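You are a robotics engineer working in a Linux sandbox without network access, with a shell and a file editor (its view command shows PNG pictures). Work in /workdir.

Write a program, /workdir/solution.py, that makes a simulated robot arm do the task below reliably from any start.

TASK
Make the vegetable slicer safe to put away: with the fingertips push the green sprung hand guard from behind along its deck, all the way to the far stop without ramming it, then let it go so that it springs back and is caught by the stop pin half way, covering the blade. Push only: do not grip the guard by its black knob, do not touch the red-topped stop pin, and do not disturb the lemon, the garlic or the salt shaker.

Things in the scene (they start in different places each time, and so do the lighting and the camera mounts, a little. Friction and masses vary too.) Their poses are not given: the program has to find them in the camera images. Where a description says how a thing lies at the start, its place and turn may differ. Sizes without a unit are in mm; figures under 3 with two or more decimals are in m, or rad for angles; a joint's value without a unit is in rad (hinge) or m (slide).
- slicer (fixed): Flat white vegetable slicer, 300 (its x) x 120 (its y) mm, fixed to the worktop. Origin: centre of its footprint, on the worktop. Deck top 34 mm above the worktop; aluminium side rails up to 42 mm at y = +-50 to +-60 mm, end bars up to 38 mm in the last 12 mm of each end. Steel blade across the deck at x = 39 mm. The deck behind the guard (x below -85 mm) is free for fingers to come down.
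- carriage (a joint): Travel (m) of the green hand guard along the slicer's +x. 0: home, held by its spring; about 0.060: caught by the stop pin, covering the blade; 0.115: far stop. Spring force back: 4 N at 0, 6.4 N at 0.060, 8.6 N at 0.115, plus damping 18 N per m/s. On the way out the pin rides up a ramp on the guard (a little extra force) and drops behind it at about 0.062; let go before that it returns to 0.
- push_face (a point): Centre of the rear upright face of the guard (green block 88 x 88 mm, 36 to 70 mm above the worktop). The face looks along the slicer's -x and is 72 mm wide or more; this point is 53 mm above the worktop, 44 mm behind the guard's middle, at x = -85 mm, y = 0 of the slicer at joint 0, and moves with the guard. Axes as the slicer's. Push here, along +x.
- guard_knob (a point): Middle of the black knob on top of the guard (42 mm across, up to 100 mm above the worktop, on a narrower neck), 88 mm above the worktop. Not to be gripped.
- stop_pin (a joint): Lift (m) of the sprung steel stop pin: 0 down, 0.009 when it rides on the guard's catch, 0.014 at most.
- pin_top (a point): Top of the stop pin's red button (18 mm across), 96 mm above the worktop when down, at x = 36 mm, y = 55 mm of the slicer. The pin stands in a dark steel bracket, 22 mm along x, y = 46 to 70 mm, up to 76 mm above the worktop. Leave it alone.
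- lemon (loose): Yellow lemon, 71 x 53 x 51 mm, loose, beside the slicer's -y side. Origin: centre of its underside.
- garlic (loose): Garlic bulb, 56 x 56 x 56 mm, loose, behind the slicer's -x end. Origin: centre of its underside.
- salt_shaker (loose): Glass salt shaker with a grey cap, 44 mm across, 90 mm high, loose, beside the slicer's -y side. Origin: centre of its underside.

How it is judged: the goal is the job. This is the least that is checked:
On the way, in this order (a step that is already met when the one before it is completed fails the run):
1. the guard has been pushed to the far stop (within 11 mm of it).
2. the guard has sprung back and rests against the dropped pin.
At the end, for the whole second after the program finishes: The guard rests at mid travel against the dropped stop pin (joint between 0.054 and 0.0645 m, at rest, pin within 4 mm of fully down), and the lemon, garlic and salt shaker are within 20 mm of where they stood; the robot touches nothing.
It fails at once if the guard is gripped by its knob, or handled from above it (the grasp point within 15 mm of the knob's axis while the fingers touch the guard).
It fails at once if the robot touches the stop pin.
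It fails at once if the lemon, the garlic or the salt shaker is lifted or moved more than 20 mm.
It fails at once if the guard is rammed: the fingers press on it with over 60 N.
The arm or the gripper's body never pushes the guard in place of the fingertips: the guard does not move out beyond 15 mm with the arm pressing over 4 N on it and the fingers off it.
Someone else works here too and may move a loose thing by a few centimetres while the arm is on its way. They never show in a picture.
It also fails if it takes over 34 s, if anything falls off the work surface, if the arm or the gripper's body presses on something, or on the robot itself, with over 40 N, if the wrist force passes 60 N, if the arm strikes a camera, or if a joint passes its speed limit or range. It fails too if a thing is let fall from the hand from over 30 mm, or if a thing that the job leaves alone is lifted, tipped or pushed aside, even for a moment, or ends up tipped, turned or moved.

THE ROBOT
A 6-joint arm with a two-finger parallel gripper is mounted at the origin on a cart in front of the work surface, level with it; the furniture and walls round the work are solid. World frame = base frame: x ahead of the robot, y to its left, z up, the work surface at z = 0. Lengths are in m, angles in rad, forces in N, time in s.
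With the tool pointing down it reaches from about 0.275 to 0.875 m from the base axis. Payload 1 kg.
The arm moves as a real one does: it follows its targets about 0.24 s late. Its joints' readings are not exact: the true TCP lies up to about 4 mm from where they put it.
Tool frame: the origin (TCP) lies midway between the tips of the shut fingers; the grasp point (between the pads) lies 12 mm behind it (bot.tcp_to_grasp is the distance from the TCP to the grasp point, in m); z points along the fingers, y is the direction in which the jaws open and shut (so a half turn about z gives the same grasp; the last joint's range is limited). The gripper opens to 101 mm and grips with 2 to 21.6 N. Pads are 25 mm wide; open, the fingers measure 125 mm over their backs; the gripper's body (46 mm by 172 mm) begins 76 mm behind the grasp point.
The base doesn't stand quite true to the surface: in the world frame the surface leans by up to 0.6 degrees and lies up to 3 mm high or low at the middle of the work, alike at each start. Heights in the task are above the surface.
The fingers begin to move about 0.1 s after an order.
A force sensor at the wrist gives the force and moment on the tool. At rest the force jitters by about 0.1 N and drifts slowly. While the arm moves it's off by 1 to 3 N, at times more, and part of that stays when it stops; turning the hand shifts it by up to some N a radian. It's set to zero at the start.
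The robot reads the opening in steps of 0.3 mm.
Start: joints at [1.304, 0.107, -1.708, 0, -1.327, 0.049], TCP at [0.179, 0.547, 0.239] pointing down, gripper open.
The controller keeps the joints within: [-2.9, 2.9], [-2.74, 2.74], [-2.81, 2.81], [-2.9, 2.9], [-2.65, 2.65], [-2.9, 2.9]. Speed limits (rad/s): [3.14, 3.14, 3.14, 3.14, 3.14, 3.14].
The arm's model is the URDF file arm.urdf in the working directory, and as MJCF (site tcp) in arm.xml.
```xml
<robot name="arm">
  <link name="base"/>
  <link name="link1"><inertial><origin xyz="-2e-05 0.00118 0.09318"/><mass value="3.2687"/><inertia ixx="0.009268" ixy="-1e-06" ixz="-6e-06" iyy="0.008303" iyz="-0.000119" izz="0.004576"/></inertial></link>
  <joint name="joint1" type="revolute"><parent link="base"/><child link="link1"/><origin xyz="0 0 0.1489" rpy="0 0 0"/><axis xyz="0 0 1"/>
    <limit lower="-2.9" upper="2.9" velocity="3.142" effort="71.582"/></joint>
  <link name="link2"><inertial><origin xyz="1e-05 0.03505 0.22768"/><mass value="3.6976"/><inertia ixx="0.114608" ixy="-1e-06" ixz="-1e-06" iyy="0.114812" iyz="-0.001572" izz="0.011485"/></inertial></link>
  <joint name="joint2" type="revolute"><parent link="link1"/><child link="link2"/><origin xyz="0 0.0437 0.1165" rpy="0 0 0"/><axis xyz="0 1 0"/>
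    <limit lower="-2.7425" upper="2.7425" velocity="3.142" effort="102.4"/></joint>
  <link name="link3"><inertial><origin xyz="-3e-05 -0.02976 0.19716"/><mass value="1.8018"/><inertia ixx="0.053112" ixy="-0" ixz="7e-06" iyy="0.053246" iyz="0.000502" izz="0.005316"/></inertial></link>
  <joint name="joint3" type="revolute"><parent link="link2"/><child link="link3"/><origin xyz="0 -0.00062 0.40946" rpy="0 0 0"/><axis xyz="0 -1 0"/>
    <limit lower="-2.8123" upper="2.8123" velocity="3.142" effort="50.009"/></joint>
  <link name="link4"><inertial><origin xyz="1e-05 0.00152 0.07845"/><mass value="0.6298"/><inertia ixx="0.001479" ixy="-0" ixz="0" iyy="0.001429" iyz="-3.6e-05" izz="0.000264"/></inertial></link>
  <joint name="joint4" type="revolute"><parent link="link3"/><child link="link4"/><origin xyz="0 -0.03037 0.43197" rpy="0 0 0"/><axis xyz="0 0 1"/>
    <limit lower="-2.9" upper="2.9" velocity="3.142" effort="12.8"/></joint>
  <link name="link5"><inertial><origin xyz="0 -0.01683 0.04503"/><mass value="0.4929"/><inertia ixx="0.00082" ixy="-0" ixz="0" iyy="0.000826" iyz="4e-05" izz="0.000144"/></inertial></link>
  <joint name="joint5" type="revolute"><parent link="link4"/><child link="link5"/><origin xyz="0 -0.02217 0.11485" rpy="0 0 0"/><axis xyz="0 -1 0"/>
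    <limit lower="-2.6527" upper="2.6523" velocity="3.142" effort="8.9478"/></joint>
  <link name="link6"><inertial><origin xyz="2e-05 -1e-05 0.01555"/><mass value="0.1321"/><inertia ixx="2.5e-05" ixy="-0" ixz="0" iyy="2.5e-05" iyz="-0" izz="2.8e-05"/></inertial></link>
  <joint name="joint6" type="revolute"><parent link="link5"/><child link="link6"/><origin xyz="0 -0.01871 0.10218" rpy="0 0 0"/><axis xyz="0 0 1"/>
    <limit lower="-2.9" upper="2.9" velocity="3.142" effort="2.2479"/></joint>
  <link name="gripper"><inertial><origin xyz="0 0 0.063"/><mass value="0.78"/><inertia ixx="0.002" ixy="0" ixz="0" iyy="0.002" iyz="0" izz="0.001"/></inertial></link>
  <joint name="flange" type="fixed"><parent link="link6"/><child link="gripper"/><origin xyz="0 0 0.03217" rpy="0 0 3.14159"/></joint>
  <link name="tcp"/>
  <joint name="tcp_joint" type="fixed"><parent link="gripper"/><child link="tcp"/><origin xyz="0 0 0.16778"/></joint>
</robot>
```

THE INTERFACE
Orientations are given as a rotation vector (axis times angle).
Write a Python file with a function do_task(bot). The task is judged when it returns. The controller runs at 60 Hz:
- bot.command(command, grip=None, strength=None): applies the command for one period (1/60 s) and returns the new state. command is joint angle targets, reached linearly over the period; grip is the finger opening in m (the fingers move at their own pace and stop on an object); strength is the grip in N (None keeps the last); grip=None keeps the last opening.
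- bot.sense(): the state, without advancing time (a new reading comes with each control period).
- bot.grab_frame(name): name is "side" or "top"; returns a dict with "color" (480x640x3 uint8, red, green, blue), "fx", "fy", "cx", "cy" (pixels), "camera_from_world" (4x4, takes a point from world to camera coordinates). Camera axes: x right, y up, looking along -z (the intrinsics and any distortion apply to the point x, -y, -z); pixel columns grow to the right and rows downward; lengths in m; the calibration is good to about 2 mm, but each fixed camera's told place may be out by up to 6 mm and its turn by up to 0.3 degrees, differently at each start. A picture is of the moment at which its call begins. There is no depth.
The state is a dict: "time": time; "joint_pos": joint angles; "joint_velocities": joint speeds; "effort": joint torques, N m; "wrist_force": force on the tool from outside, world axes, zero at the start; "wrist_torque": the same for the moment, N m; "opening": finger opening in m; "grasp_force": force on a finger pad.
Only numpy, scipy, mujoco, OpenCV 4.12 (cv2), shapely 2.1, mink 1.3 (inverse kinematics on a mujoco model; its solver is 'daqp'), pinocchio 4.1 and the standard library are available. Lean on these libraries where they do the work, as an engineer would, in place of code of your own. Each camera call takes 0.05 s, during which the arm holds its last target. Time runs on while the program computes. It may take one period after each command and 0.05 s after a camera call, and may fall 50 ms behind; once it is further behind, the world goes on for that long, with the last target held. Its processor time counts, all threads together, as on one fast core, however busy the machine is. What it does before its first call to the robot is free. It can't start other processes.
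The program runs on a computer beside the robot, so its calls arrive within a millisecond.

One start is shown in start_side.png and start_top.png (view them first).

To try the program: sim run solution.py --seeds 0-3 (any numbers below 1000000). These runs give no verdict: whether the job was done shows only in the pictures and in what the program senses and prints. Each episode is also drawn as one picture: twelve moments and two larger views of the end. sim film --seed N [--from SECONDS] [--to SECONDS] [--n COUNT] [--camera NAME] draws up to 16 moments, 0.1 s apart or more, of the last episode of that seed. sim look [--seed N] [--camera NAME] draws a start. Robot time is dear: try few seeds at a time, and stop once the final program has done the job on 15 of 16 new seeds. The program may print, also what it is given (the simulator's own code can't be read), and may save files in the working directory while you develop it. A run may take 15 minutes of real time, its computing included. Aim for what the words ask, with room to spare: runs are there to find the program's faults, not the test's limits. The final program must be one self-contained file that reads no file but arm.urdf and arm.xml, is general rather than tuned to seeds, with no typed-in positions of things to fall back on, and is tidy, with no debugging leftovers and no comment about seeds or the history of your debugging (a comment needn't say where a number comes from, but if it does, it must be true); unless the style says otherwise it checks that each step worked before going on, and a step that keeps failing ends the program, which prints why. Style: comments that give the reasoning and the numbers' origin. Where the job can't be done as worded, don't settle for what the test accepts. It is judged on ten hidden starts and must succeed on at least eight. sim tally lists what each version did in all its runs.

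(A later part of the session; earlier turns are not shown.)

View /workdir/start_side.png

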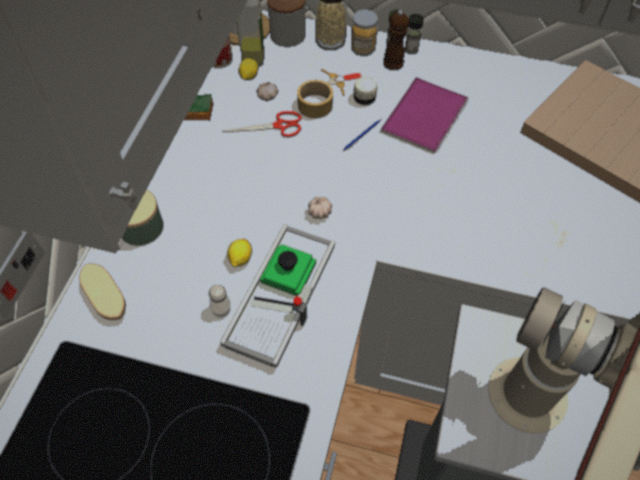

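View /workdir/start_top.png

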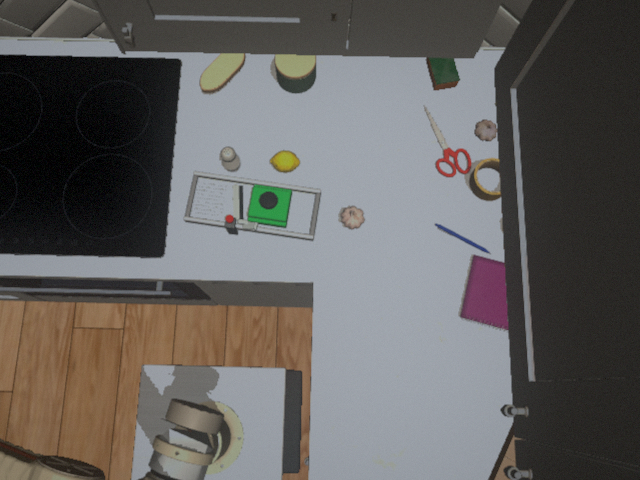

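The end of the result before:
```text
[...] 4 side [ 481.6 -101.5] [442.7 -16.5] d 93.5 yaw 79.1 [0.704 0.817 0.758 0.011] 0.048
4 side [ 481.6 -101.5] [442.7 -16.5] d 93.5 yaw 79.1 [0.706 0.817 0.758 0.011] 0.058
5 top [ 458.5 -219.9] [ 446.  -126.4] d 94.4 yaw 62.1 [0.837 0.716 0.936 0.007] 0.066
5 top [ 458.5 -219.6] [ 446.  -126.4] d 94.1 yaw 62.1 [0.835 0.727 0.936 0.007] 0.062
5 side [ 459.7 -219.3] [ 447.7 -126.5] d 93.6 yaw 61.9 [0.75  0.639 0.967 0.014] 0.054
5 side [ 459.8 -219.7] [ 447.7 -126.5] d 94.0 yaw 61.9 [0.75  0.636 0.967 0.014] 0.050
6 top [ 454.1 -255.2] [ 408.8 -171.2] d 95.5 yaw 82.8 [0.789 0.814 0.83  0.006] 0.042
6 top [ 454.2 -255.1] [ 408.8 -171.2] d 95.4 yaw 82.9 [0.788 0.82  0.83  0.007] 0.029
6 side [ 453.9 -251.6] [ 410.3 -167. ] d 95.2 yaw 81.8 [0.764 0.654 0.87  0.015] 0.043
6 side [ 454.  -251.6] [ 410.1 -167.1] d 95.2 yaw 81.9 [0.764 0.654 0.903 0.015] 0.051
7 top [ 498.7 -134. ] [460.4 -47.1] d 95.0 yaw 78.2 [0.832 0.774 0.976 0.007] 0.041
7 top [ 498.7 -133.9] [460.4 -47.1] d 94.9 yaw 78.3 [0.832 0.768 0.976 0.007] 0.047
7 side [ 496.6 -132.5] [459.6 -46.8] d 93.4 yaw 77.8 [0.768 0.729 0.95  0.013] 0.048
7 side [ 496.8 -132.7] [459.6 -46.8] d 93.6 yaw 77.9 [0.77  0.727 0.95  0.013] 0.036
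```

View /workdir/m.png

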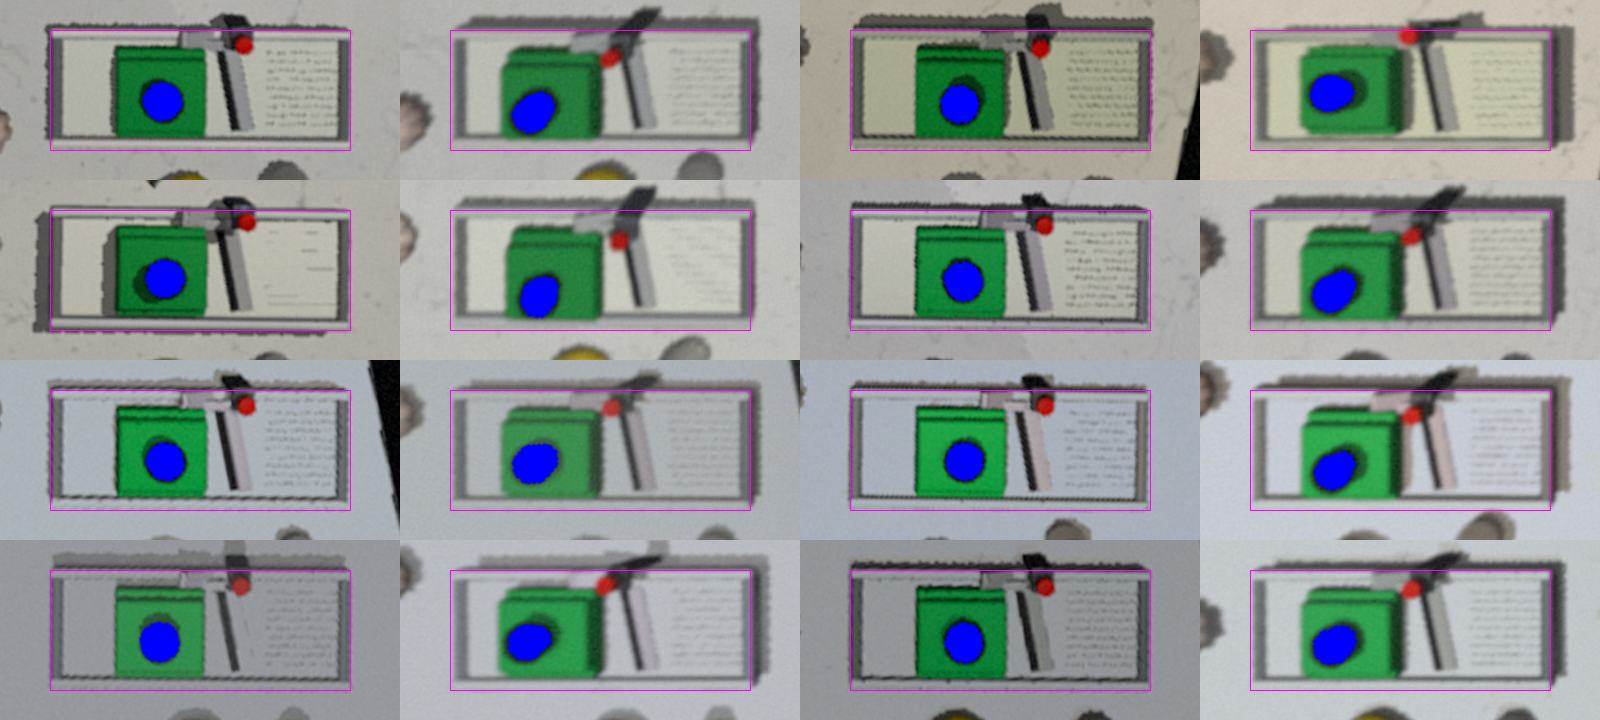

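```bash
cd /workdir; cat > solution.py <<'E'
"""Latch the slicer's hand guard over its blade.

The cameras give the slicer's pose. The shut fingers come down behind the guard, push it along
the deck, feel for the far stop, and withdraw along the deck so that the spring brings the guard
back onto the pin. The cameras then confirm the result.

The fingertips stay over the slicer's centre line and the gripper's body stays above everything
else, so the lemon, garlic and shaker are never in the way, even if someone shifts them.
"""
from collections import deque

import cv2
import mink
import mujoco
import numpy as np
from scipy.spatial.transform import Rotation

DT = 1 / 60
CAMERAS = ("top", "side")

# The slicer in its own frame (m), from the task's description.
FACE_X = -0.085
KNOB = np.array([-0.041, 0.0, 0.088])
KNOB_RADIUS = 0.021
BUTTON = np.array([0.036, 0.055, 0.093])
BUTTON_RADIUS = 0.009
GUARD_SIDE = 0.088
GUARD_TOP = 0.070
FAR_STOP = 0.115
LATCHED = 0.060

PAD_HALF_WIDTH = 0.0125
PUSH_Z = 0.048
CLEAR_Z = 0.150
ENTRY_GAP = 0.020


class StepFailed(Exception):
    """A step did not have the effect it should."""


# ---------------------------------------------------------------- seeing

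def on_level(frame, pixel, height):
    """Where a pixel's ray meets the level plane at this height, and a pixel's size there."""
    pose = np.linalg.inv(frame["camera_from_world"])
    ray = pose[:3, :3] @ [(pixel[0] - frame["cx"]) / frame["fx"],
                          (frame["cy"] - pixel[1]) / frame["fy"], -1.0]
    depth = (height - pose[2, 3]) / ray[2]
    return (pose[:3, 3] + depth * ray)[:2], depth / frame["fx"]


def blobs(frame, mask, height, area):
    """World place and pixel mask of each blob that is roughly this area (m^2) at this height."""
    count, labels, stats, centres = cv2.connectedComponentsWithStats(mask.astype(np.uint8))
    for i in range(1, count):
        place, pixel_size = on_level(frame, centres[i], height)
        if 0.4 < stats[i, cv2.CC_STAT_AREA] * pixel_size ** 2 / area < 2.0:
            yield place, labels == i


def knob_and_button(frame):
    rgb = cv2.GaussianBlur(frame["color"], (3, 3), 0).astype(np.float32)
    r, g, b = cv2.split(rgb)
    green = (g > 1.35 * np.maximum(r, b)) & (g > np.maximum(r, b) + 15)
    red = (r > 1.8 * np.maximum(g, b)) & (r > np.maximum(g, b) + 40)
    buttons = [place for place, _ in blobs(frame, red, BUTTON[2], np.pi * BUTTON_RADIUS ** 2)]
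    disc = cv2.getStructuringElement(cv2.MORPH_ELLIPSE, (9, 9))
    for middle, guard in blobs(frame, green, GUARD_TOP, GUARD_SIDE ** 2):
        outline = cv2.convexHull(cv2.findNonZero(guard.astype(np.uint8)))
        inside = cv2.fillConvexPoly(np.zeros(g.shape, np.uint8), outline, 1) > 0
        limit = (np.percentile(g[inside], 3) + np.median(g[guard])) / 2
        black = cv2.morphologyEx(((g < limit) & ~green).astype(np.uint8), cv2.MORPH_OPEN, disc)
        for knob, _ in blobs(frame, black, KNOB[2], np.pi * KNOB_RADIUS ** 2):
            for button in buttons:
                if np.linalg.norm(knob - middle) < 0.03 and np.linalg.norm(button - knob) < 0.105:
                    return knob, button
    return None


def look(bot):
    views = {}
    for name in CAMERAS:
        for _ in range(3):
            found = knob_and_button(bot.grab_frame(name))
            if found is not None:
                views[name] = found
                break
    return views


class Slicer:
    def __init__(self, views):
        home = (BUTTON - KNOB)[:2]
        self.views = {name: (knob, button) for name, (knob, button) in views.items()
                      if abs(np.linalg.norm(button - knob) - np.linalg.norm(home)) < 0.006}
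        if not self.views:
            raise StepFailed("neither camera shows the slicer with its guard at home")
        knob, button = np.mean(list(self.views.values()), axis=0)
        seen = button - knob
        self.yaw = np.arctan2(seen[1], seen[0]) - np.arctan2(home[1], home[0])
        self.axes = Rotation.from_euler("z", self.yaw).as_matrix()
        self.ahead = self.axes[:, 0]
        self.origin = np.append(knob - self.axes[:2, :2] @ KNOB[:2], 0.0)

    def tip_at(self, travel, height=PUSH_Z):
        return self.origin + self.axes @ [FACE_X - PAD_HALF_WIDTH + travel, 0.0, height]

    def travel_at(self, tip):
        return (tip - self.tip_at(0.0)) @ self.ahead

    def seen_travel(self, views):
        shifts = [(views[name][0] - self.views[name][0]) @ self.ahead[:2]
                  for name in views if name in self.views]
        print(shifts, [views[n][1] - self.views[n][1] for n in views])
        return np.mean(shifts) if shifts else None


# ---------------------------------------------------------------- moving

def smooth_steps(duration):
    t = np.linspace(0.0, 1.0, max(2, int(np.ceil(duration / DT)) + 1))[1:]
    return t ** 3 * (10 - 15 * t + 6 * t ** 2)


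class Arm:
    def __init__(self, bot):
        self.model = mujoco.MjModel.from_xml_path("arm.xml")
        self.task = mink.FrameTask("tcp", "site", position_cost=1.0, orientation_cost=0.3)
        self.limits = [mink.ConfigurationLimit(self.model)]
        self.kinematics = mink.Configuration(self.model)
        self.bot = bot
        self.state = bot.sense()
        self.target = np.array(self.state["joint_pos"])
        self.forces = deque([self.state["wrist_force"]], maxlen=3)
        self.zero = np.zeros(3)

    def pose(self, joints):
        self.kinematics.update(joints)
        return self.kinematics.get_transform_frame_to_world("tcp", "site")

    def tip(self):
        return self.pose(self.state["joint_pos"]).translation()

    def force(self):
        return np.mean(self.forces, axis=0) - self.zero

    def solve(self, position, rotation, guess):
        self.task.set_target(mink.SE3.from_rotation_and_translation(rotation, position))
        self.kinematics.update(guess)
        for _ in range(50):
            if np.linalg.norm(self.task.compute_error(self.kinematics)) < 1e-5:
                return self.kinematics.q
            step = mink.solve_ik(self.kinematics, [self.task], 1.0, "daqp", 1e-6, limits=self.limits)
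            self.kinematics.integrate_inplace(step * 0.3 / max(0.3, np.abs(step).max()), 1.0)
        raise StepFailed(f"the arm cannot reach {np.round(position, 3)}")

    def send(self, joints):
        self.target = joints
        self.state = self.bot.command(joints, grip=0.0)
        self.forces.append(self.state["wrist_force"])

    def hold(self, duration):
        for _ in range(round(duration / DT)):
            self.send(self.target)

    def tare(self):
        samples = []
        for _ in range(10):
            self.send(self.target)
            samples.append(self.state["wrist_force"])
        self.zero = np.mean(samples, axis=0)

    def swing(self, goal):
        start = self.target
        for share in smooth_steps(max(1.0, 1.875 * np.abs(goal - start).max() / 1.0)):
            self.send(start + share * (goal - start))

    def follow(self, points, rotation, force_limit):
        for point in points:
            self.send(self.solve(point, rotation, self.target))
            if np.linalg.norm(self.force()) > force_limit:
                return False
        return True

    def line(self, goal, duration, force_limit):
        pose = self.pose(self.target)
        start = pose.translation()
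        return self.follow(start + np.outer(smooth_steps(duration), goal - start), pose.rotation(), force_limit)

    def creep(self, goal, speed, force_limit):
        pose = self.pose(self.target)
        start = pose.translation()
        count = int(np.linalg.norm(goal - start) / (speed * DT)) + 2
        return self.follow(np.linspace(start, goal, count)[1:], pose.rotation(), force_limit)


def do_task(bot):
    arm = Arm(bot)
    home = arm.target
    slicer = Slicer(look(bot))
    print(slicer.origin, slicer.yaw)
    start_tip = arm.tip()
    above = slicer.tip_at(-ENTRY_GAP, start_tip[2])
    guess = home.copy()
    guess[0] += np.arctan2(above[1], above[0]) - np.arctan2(start_tip[1], start_tip[0])
    options = []
    for flip in (0, np.pi):
        rot = mink.SO3.from_matrix(Rotation.from_euler("xz", [np.pi, slicer.yaw + flip]).as_matrix())
        try:
            options.append(arm.solve(above, rot, guess))
        except StepFailed:
            pass
    print(options)
    q = min(options, key=lambda q: abs(q[5] - home[5]))
    arm.swing(q)
    arm.line(slicer.tip_at(-ENTRY_GAP, 0.11), 1.2, 20)
    arm.hold(0.5); arm.tare(); look(bot)
    print('down', arm.state['time'], arm.line(slicer.tip_at(-ENTRY_GAP), 1.6, 8))
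    arm.hold(0.5); arm.tare(); look(bot)
    print('touch', arm.state['time'], arm.creep(slicer.tip_at(0.015), 0.015, 12))
    print('push', arm.state['time'], arm.line(slicer.tip_at(0.098), 2.5, 18))
    print('creep', arm.state['time'], arm.creep(slicer.tip_at(0.135), 0.005, 16))
    print(arm.state['time'], slicer.travel_at(arm.tip()), arm.force())
    arm.hold(0.5)
    print(slicer.seen_travel(look(bot)))
    arm.line(slicer.tip_at(0.02), 1.5, 50)
    arm.line(slicer.tip_at(0.02, start_tip[2]), 1.5, 50)
    q = arm.target.copy(); q[0] += 0.8
    arm.swing(q); arm.hold(0.4)
    print(slicer.seen_travel(look(bot)))
E
cat > mk.sh <<'E'
# builds logged.py: solution.py plus a recorder around the robot
cat solution.py > logged.py
cat >> logged.py <<'P'

_do = do_task
def do_task(bot):
    import pickle, os
    log=[]; frames=[]
    class B:
        tcp_to_grasp=bot.tcp_to_grasp
        def sense(s): return bot.sense()
        def command(s,q,**k):
            st=bot.command(q,**k); log.append((np.array(q),st)); return st
        def grab_frame(s,n):
            f=bot.grab_frame(n); frames.append((len(log),n,f)); return f
    try: _do(B())
    finally:
        os.makedirs('logs',exist_ok=True)
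        pickle.dump((log,frames),open('logs/%d.pkl'%len(os.listdir('logs')),'wb'))
P
E
sh mk.sh; sim run logged.py --seeds 3; python3 -c "import matplotlib; print(matplotlib.__version__)"
```

```text
seed 3: ran (27.13 s)
  peaks (forces smoothed over 0.04 s; joint_speed as a share of its limit): {'wrist_N': 17.73, 'joint_speed': 0.31}
  printed:
    [ 0.48324946 -0.21248029  0.        ] 1.1097674703149214
    [array([-5.82617781e-01,  1.59648275e-02, -1.81690168e+00,  2.30355117e-07,
           -1.30872591e+00, -1.69238269e+00]), array([-5.82615899e-01,  1.59647635e-02, -1.81690137e+00, -1.77267128e-07,
           -1.30872641e+00,  1.44921199e+00])]
    down 5.5167 True
    touch 7.9833 True
    push 10.5333 True
    creep 13.0333 False
    20.0333 0.12171390914210466 [ -4.24128077 -15.45076273  -1.12942325]
    [np.float64(0.1151891197183363)] [array([7.89256289e-05, 2.01619308e-03])]
    0.1151891197183363
    [np.float64(0.05951435780064106)] [array([0.00021322, 0.00041042])]
    0.05951435780064106
seed 3 drawn, picture: /workdir/pics/film_9_3.png
1 run
Traceback (most recent call last):
  File "<string>", line 1, in <module>
    import matplotlib; print(matplotlib.__version__)
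    ^^^^^^^^^^^^^^^^^
ModuleNotFoundError: No module named 'matplotlib'
```

View /workdir/pics/film_9_3.png

```bash
cd /workdir; cat > ana.py <<'E'
import pickle,sys,numpy as np,mujoco,cv2
import solution as S
m=mujoco.MjModel.from_xml_path('arm.xml');d=mujoco.MjData(m)
def fk(q):
    d.qpos[:]=q;mujoco.mj_kinematics(m,d);return d.site_xpos[0].copy()
def load(i):
    log,fr=pickle.load(open(f'logs/{i}.pkl','rb'))
    v={n:S.knob_and_button(f) for k,n,f in fr[:2]}
    sl=S.Slicer(v);o=sl.tip_at(0,0)
    t=np.array([s['time'] for q,s in log])
    C=np.array([(fk(q)-o)@sl.axes for q,s in log])*1e3
    P=np.array([(fk(s['joint_pos'])-o)@sl.axes for q,s in log])*1e3
    F=np.array([s['wrist_force']@sl.axes for q,s in log])
    return t,C,P,F,fr,log
if __name__=='__main__':
    t,C,P,F,fr,log=load(sys.argv[1])
    np.set_printoptions(precision=1,suppress=True,linewidth=200,floatmode='fixed')
    a,b,n=map(float,sys.argv[2:5])
    for i in range(0,len(t),int(n)):
        if a<=t[i]<=b: print('%.2f'%t[i],C[i],P[i],F[i])
E
python3 ana.py 0 3 23 8; python3 -c "
import pickle,cv2,numpy as np
log,fr=pickle.load(open('logs/0.pkl','rb'))
print([(k,n) for k,n,f in fr])
u={}
for k,n,f in fr: u[k,n]=f['color'][...,::-1]
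ks=sorted({k for k,n in u})[1:]
cv2.imwrite('m.png',np.vstack([np.hstack([cv2.resize(u[k,n][80:320,170:410],None,fx=2,fy=2,interpolation=cv2.INTER_CUBIC) for k in ks]) for n in ('top','side')]))
"
```

View /workdir/m.png

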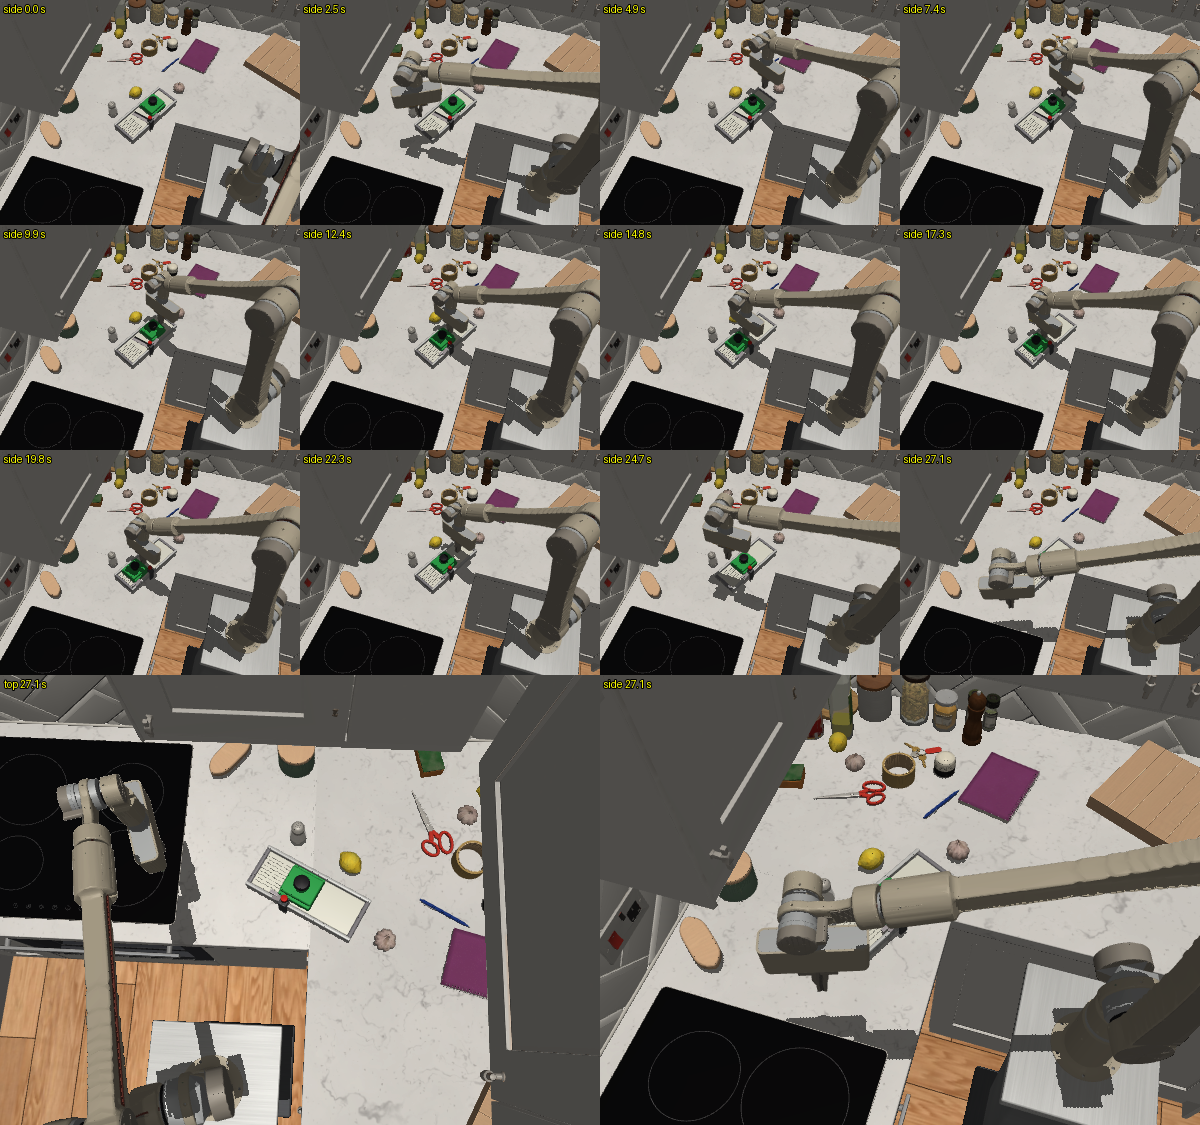

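```text
3.05 [ 16.8  -6.4 231.1] [ 70.5 -12.0 232.8] [-2.1  0.1 -0.7]
3.18 [ -1.6  -3.5 231.0] [ 37.9  -9.7 232.7] [-1.0  0.9 -1.1]
3.32 [-12.9  -1.4 231.0] [ 13.4  -6.7 232.7] [-1.5 -0.9 -0.3]
3.45 [-18.4  -0.3 231.0] [ -3.0  -3.9 232.3] [-0.9  0.8 -0.6]
3.58 [-19.9  -0.0 231.0] [-12.5  -1.7 231.5] [-0.9  0.8 -0.6]
3.72 [-20.0   0.0 230.8] [-17.0  -0.7 231.3] [-0.8  0.3 -0.5]
3.85 [-20.0   0.0 226.7] [-18.8  -0.4 231.0] [-0.7  0.5 -0.6]
3.98 [-20.0   0.0 214.7] [-19.4  -0.5 229.7] [-0.6  0.2 -0.1]
4.12 [-20.0   0.0 194.9] [-19.8  -0.7 222.3] [-0.7 -0.3  0.0]
4.25 [-20.0   0.0 170.5] [-19.9  -0.5 207.0] [-0.8 -0.3 -0.2]
4.38 [-20.0   0.0 146.1] [-20.0  -0.3 185.9] [-1.3  0.4 -0.4]
4.52 [-20.0   0.0 126.3] [-19.9  -0.0 162.3] [-0.2  0.7 -0.9]
4.65 [-20.0   0.0 114.3] [-19.9   0.4 140.2] [-0.4  0.3 -0.6]
4.78 [-20.0   0.0 110.2] [-19.9   0.6 123.9] [-1.1  0.0 -0.9]
4.92 [-20.0   0.0 110.0] [-20.0   0.2 115.3] [-0.6  0.3 -1.3]
5.05 [-20.0   0.0 110.0] [-20.0  -0.3 112.3] [-0.6 -0.1 -0.9]
5.18 [-20.0   0.0 110.0] [-20.1  -0.5 111.3] [-0.5  0.0 -0.9]
5.32 [-20.0   0.0 110.0] [-20.1  -0.3 110.7] [-0.5  0.1 -0.5]
5.45 [-20.0   0.0 110.0] [-20.1  -0.2 110.3] [-0.4 -0.0 -0.5]
5.78 [-20.0   0.0 110.0] [-20.0  -0.0 110.1] [-0.4 -0.2 -0.6]
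5.92 [-20.0   0.0 109.0] [-20.0  -0.0 110.0] [-0.4  0.0 -0.7]
6.05 [-20.0   0.0 106.0] [-20.0  -0.1 109.6] [-0.4  0.2 -0.3]
6.18 [-20.0   0.0 100.6] [-20.0  -0.2 107.8] [-0.5 -0.1 -0.2]
6.32 [-20.0   0.0  92.9] [-20.0  -0.2 103.8] [-0.4  0.5 -0.6]
6.45 [-20.0   0.0  83.8] [-20.0  -0.1  97.7] [-0.7  0.0 -0.4]
6.58 [-20.0   0.0  74.2] [-20.0  -0.1  89.7] [-0.3  0.5 -0.1]
6.72 [-20.0   0.0  65.1] [-20.0  -0.0  80.6] [-0.3  0.4 -0.6]
6.85 [-20.0   0.0  57.4] [-20.0   0.0  71.5] [-0.7  0.5 -1.0]
6.98 [-20.0   0.0  52.0] [-20.0   0.1  63.1] [-0.3 -0.1 -0.6]
7.12 [-20.0   0.0  49.0] [-20.0   0.1  56.4] [-0.3 -0.2 -1.2]
7.25 [-20.0   0.0  48.0] [-20.0   0.0  51.9] [-0.6 -0.1 -0.7]
7.38 [-20.0   0.0  48.0] [-20.0  -0.1  49.5] [-0.8  0.4 -0.7]
7.52 [-20.0   0.0  48.0] [-20.1  -0.2  48.7] [-0.7  0.2 -1.0]
7.65 [-20.0   0.0  48.0] [-20.0  -0.2  48.4] [-0.8  0.1 -0.6]
7.78 [-20.0   0.0  48.0] [-20.0  -0.1  48.2] [-0.7  0.1 -0.7]
7.92 [-20.0   0.0  48.0] [-20.0  -0.1  48.1] [-0.8  0.1 -0.6]
8.25 [-19.0   0.0  48.0] [-20.0  -0.0  48.0] [-0.6  0.1 -0.7]
8.38 [-17.0   0.0  48.0] [-20.0   0.1  47.9] [-1.0  0.1 -0.4]
8.52 [-15.0   0.0  48.0] [-18.6   0.2  47.6] [-0.5  0.0 -0.7]
8.65 [-13.0   0.0  48.0] [-16.6   0.4  47.4] [-0.3  0.1 -0.5]
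8.78 [-11.1   0.0  48.0] [-14.5   0.1  47.7] [-0.6  0.5 -0.6]
8.92 [-9.1  0.0 48.0] [-12.5   0.0  47.9] [-0.8  0.3 -0.7]
9.05 [-7.1  0.0 48.0] [-10.5  -0.0  48.0] [-0.3  0.4 -1.0]
9.18 [-5.1  0.0 48.0] [-8.5 -0.0 48.0] [-0.8  0.1 -0.7]
9.32 [-3.1  0.0 48.0] [-6.5 -0.0 48.0] [-1.0  0.4 -0.7]
9.45 [-1.1  0.0 48.0] [-4.5 -0.0 48.0] [-1.1  0.4 -0.4]
9.58 [ 0.9  0.0 48.0] [-2.6 -0.0 48.0] [-0.8  0.2 -0.3]
9.72 [ 2.8  0.0 48.0] [-0.6 -0.0 48.0] [-0.8  0.1 -0.4]
9.85 [ 4.8  0.0 48.0] [ 1.4 -0.0 48.0] [-0.8  0.1 -0.6]
9.98 [ 6.8  0.0 48.0] [ 3.4 -0.0 48.0] [-0.9  0.1 -0.7]
10.12 [ 8.8  0.0 48.0] [ 5.4 -0.0 48.0] [-0.6  0.4 -0.7]
10.25 [10.8  0.0 48.0] [ 6.5 -0.0 48.0] [-2.5  0.1 -0.9]
10.38 [12.8  0.0 48.0] [ 6.6 -0.0 48.1] [-5.5  0.3 -1.3]
10.52 [14.8  0.0 48.0] [ 9.0  0.0 48.0] [-5.5  0.5 -0.9]
10.65 [15.1  0.0 48.0] [11.9 -0.0 48.0] [-5.7  0.5 -1.8]
10.78 [15.7  0.0 48.0] [13.9 -0.0 48.0] [-5.4  0.3 -1.2]
10.92 [17.3  0.0 48.0] [14.9 -0.1 48.0] [-5.7  0.2 -0.9]
11.05 [20.2  0.0 48.0] [16.2 -0.1 48.0] [-5.7  0.2 -1.0]
11.18 [24.5  0.0 48.0] [18.2 -0.1 48.0] [-5.3  0.0 -1.2]
11.32 [30.0  0.0 48.0] [21.3 -0.1 48.0] [-6.4  0.3 -1.7]
11.45 [36.7  0.0 48.0] [25.7 -0.0 48.0] [-6.5  0.4 -1.6]
11.58 [44.3  0.0 48.0] [31.2 -0.1 48.0] [-6.8  0.1 -1.2]
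11.72 [52.4  0.0 48.0] [36.2 -0.1 48.0] [-8.9  0.1 -2.0]
11.85 [60.6  0.0 48.0] [43.2 -0.1 48.0] [-9.3 -0.6 -2.4]
11.98 [68.7  0.0 48.0] [50.5 -0.1 48.0] [-10.1  -0.6  -2.4]
12.12 [76.3  0.0 48.0] [58.9 -0.2 47.9] [-8.8 -0.8 -1.8]
12.25 [83.0  0.0 48.0] [68.0 -0.2 47.9] [-8.2 -0.9 -1.4]
12.38 [88.5  0.0 48.0] [75.0 -0.2 47.9] [-8.4 -0.9 -1.9]
12.52 [92.8  0.0 48.0] [81.2 -0.2 47.9] [-8.9 -1.4 -2.1]
12.65 [95.7  0.0 48.0] [86.4 -0.2 47.8] [-9.1 -1.8 -2.4]
12.78 [97.3  0.0 48.0] [90.2 -0.2 47.8] [-8.7 -1.5 -2.5]
12.92 [97.9  0.0 48.0] [92.8 -0.3 47.8] [-8.2 -2.4 -3.0]
13.05 [98.1  0.0 48.0] [94.3 -0.3 47.8] [-8.4 -2.1 -3.1]
13.18 [98.7  0.0 48.0] [95.0 -0.3 47.8] [-8.6 -2.1 -3.0]
13.32 [99.4  0.0 48.0] [95.5 -0.3 47.8] [-8.8 -2.1 -2.8]
13.45 [100.1   0.0  48.0] [96.1 -0.2 47.8] [-8.6 -2.2 -3.0]
13.58 [100.7   0.0  48.0] [96.7 -0.2 47.8] [-8.6 -2.2 -3.3]
13.72 [101.4   0.0  48.0] [97.4 -0.3 47.8] [-8.7 -2.3 -2.9]
13.85 [102.1   0.0  48.0] [98.0 -0.2 47.8] [-8.9 -2.4 -2.7]
13.98 [102.7   0.0  48.0] [98.6 -0.3 47.8] [-8.7 -2.1 -2.6]
14.12 [103.4   0.0  48.0] [99.3 -0.3 47.8] [-8.5 -2.1 -2.6]
14.25 [104.1   0.0  48.0] [99.9 -0.3 47.8] [-8.6 -2.3 -2.7]
14.38 [104.7   0.0  48.0] [100.6  -0.3  47.8] [-8.8 -2.5 -2.6]
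14.52 [105.4   0.0  48.0] [101.2  -0.3  47.8] [-8.8 -2.2 -2.7]
14.65 [106.1   0.0  48.0] [101.9  -0.3  47.8] [-9.2 -2.2 -2.8]
14.78 [106.7   0.0  48.0] [102.5  -0.3  47.8] [-9.1 -2.1 -2.9]
14.92 [107.4   0.0  48.0] [103.1  -0.3  47.8] [-9.3 -2.3 -2.9]
15.05 [108.1   0.0  48.0] [103.8  -0.3  47.8] [-9.6 -2.2 -2.8]
15.18 [108.7   0.0  48.0] [104.4  -0.3  47.8] [-9.0 -2.5 -2.5]
15.32 [109.4   0.0  48.0] [105.1  -0.3  47.8] [-9.0 -2.3 -2.5]
15.45 [110.1   0.0  48.0] [105.7  -0.3  47.8] [-9.3 -2.5 -2.5]
15.58 [110.7   0.0  48.0] [106.4  -0.3  47.8] [-8.9 -2.5 -2.8]
15.72 [111.4   0.0  48.0] [107.0  -0.3  47.8] [-8.9 -3.0 -2.6]
15.85 [112.1   0.0  48.0] [107.7  -0.3  47.7] [-9.0 -2.8 -2.5]
15.98 [112.7   0.0  48.0] [108.3  -0.3  47.8] [-9.4 -3.1 -2.3]
16.12 [113.4   0.0  48.0] [108.9  -0.3  47.7] [-9.3 -2.4 -2.6]
16.25 [114.0   0.0  48.0] [109.5  -0.3  47.7] [-9.3 -2.6 -2.2]
16.38 [114.7   0.0  48.0] [110.2  -0.3  47.7] [-9.4 -2.6 -2.4]
16.52 [115.4   0.0  48.0] [110.9  -0.3  47.7] [-9.4 -2.3 -2.5]
16.65 [116.0   0.0  48.0] [111.5  -0.3  47.7] [-9.4 -2.2 -2.5]
16.78 [116.7   0.0  48.0] [112.1  -0.3  47.7] [-9.5 -2.4 -2.7]
16.92 [117.4   0.0  48.0] [112.8  -0.3  47.7] [-9.2 -2.0 -2.5]
17.05 [118.0   0.0  48.0] [113.4  -0.3  47.7] [-9.1 -2.3 -2.4]
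17.18 [118.7   0.0  48.0] [114.1  -0.3  47.7] [-8.9 -2.6 -2.5]
17.32 [119.4   0.0  48.0] [114.7  -0.3  47.7] [-9.2 -2.7 -2.5]
17.45 [120.0   0.0  48.0] [115.3  -0.3  47.7] [-9.2 -2.5 -2.5]
17.58 [120.7   0.0  48.0] [116.0  -0.3  47.7] [-9.2 -2.5 -2.5]
17.72 [121.4   0.0  48.0] [116.6  -0.3  47.7] [-9.2 -2.6 -2.2]
17.85 [122.0   0.0  48.0] [117.3  -0.3  47.7] [-9.0 -2.4 -2.3]
17.98 [122.7   0.0  48.0] [117.9  -0.3  47.7] [-9.4 -2.7 -2.4]
18.12 [123.4   0.0  48.0] [118.5  -0.3  47.7] [-9.7 -2.7 -2.3]
18.25 [124.0   0.0  48.0] [119.2  -0.3  47.7] [-9.6 -3.1 -2.3]
18.38 [124.7   0.0  48.0] [119.8  -0.3  47.7] [-9.7 -3.2 -2.1]
18.52 [125.4   0.0  48.0] [120.4  -0.3  47.7] [-9.9 -3.4 -2.3]
18.65 [126.0   0.0  48.0] [121.1  -0.3  47.7] [-9.4 -2.9 -2.6]
18.78 [126.7   0.0  48.0] [121.7  -0.3  47.7] [-9.5 -2.8 -2.6]
18.92 [127.4   0.0  48.0] [121.7  -0.3  47.7] [-10.4  -2.9  -2.3]
19.05 [128.0   0.0  48.0] [121.7  -0.3  47.8] [-11.1  -2.8  -2.4]
19.18 [128.7   0.0  48.0] [121.7  -0.3  47.8] [-12.1  -2.9  -2.3]
19.32 [129.3   0.0  48.0] [121.8  -0.3  47.8] [-12.8  -3.0  -2.1]
19.45 [130.0   0.0  48.0] [121.7  -0.3  47.8] [-13.6  -2.9  -2.1]
19.58 [130.7   0.0  48.0] [121.7  -0.3  47.8] [-14.3  -3.0  -2.2]
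19.72 [131.3   0.0  48.0] [121.7  -0.3  47.8] [-14.9  -3.1  -2.0]
19.85 [132.0   0.0  48.0] [121.7  -0.3  47.8] [-15.8  -3.2  -2.0]
19.98 [132.7   0.0  48.0] [121.7  -0.3  47.8] [-16.2  -3.0  -1.8]
20.12 [132.9   0.0  48.0] [121.7  -0.3  47.9] [-17.2  -3.0  -1.9]
20.25 [132.9   0.0  48.0] [121.7  -0.3  47.8] [-17.6  -3.0  -1.8]
20.38 [132.9   0.0  48.0] [121.7  -0.3  47.9] [-17.7  -2.9  -1.9]
20.52 [132.9   0.0  48.0] [121.7  -0.3  47.9] [-17.8  -2.9  -1.8]
20.85 [132.4   0.0  48.0] [121.7  -0.3  47.9] [-17.8  -2.9  -1.8]
20.98 [128.9   0.0  48.0] [121.7  -0.3  47.9] [-17.8  -2.9  -1.8]
21.12 [120.6   0.0  48.0] [121.7  -0.3  47.8] [-15.2  -2.5  -1.6]
21.25 [107.3   0.0  48.0] [121.7  -0.3  47.7] [-8.3 -1.9 -1.9]
21.38 [90.4  0.0 48.0] [114.2  -0.3  47.7] [-7.1 -1.3 -2.2]
21.52 [71.8  0.0 48.0] [101.4  -0.3  47.7] [-4.9 -1.4 -1.8]
21.65 [53.7  0.0 48.0] [85.5 -0.2 47.7] [-4.9 -1.0 -1.7]
21.78 [38.4  0.0 48.0] [68.1 -0.2 47.8] [-3.8 -0.7 -1.7]
21.92 [27.5  0.0 48.0] [54.0  0.6 47.8] [ 0.3  0.7 -0.6]
22.05 [21.7  0.0 48.0] [39.0  0.6 47.9] [ 0.3 -0.1 -1.3]
22.18 [20.0  0.0 48.0] [28.6  0.3 48.0] [-1.0  0.1 -0.4]
22.32 [20.0  0.0 48.3] [23.2  0.2 48.0] [-0.5  0.6 -0.5]
22.45 [20.0  0.0 52.4] [21.3  0.1 48.0] [-0.6  0.5 -0.3]
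22.58 [20.0  0.0 63.9] [20.6  0.8 49.3] [-0.8  0.1 -0.8]
22.72 [20.0  0.0 83.4] [20.3  0.9 56.6] [-0.5 -0.3 -0.5]
22.85 [ 20.0   0.0 109.6] [20.2  0.4 71.5] [-0.5 -0.6 -1.1]
22.98 [ 20.0   0.0 139.5] [20.1 -0.1 93.1] [-0.5 -0.2 -0.9]
[(0, 'top'), (0, 'side'), (325, 'top'), (325, 'top'), (325, 'top'), (325, 'side'), (461, 'top'), (461, 'top'), (461, 'top'), (461, 'side'), (1202, 'top'), (1202, 'top'), (1202, 'top'), (1202, 'side'), (1496, 'top'), (1496, 'side'), (1496, 'side'), (1496, 'side')]
```

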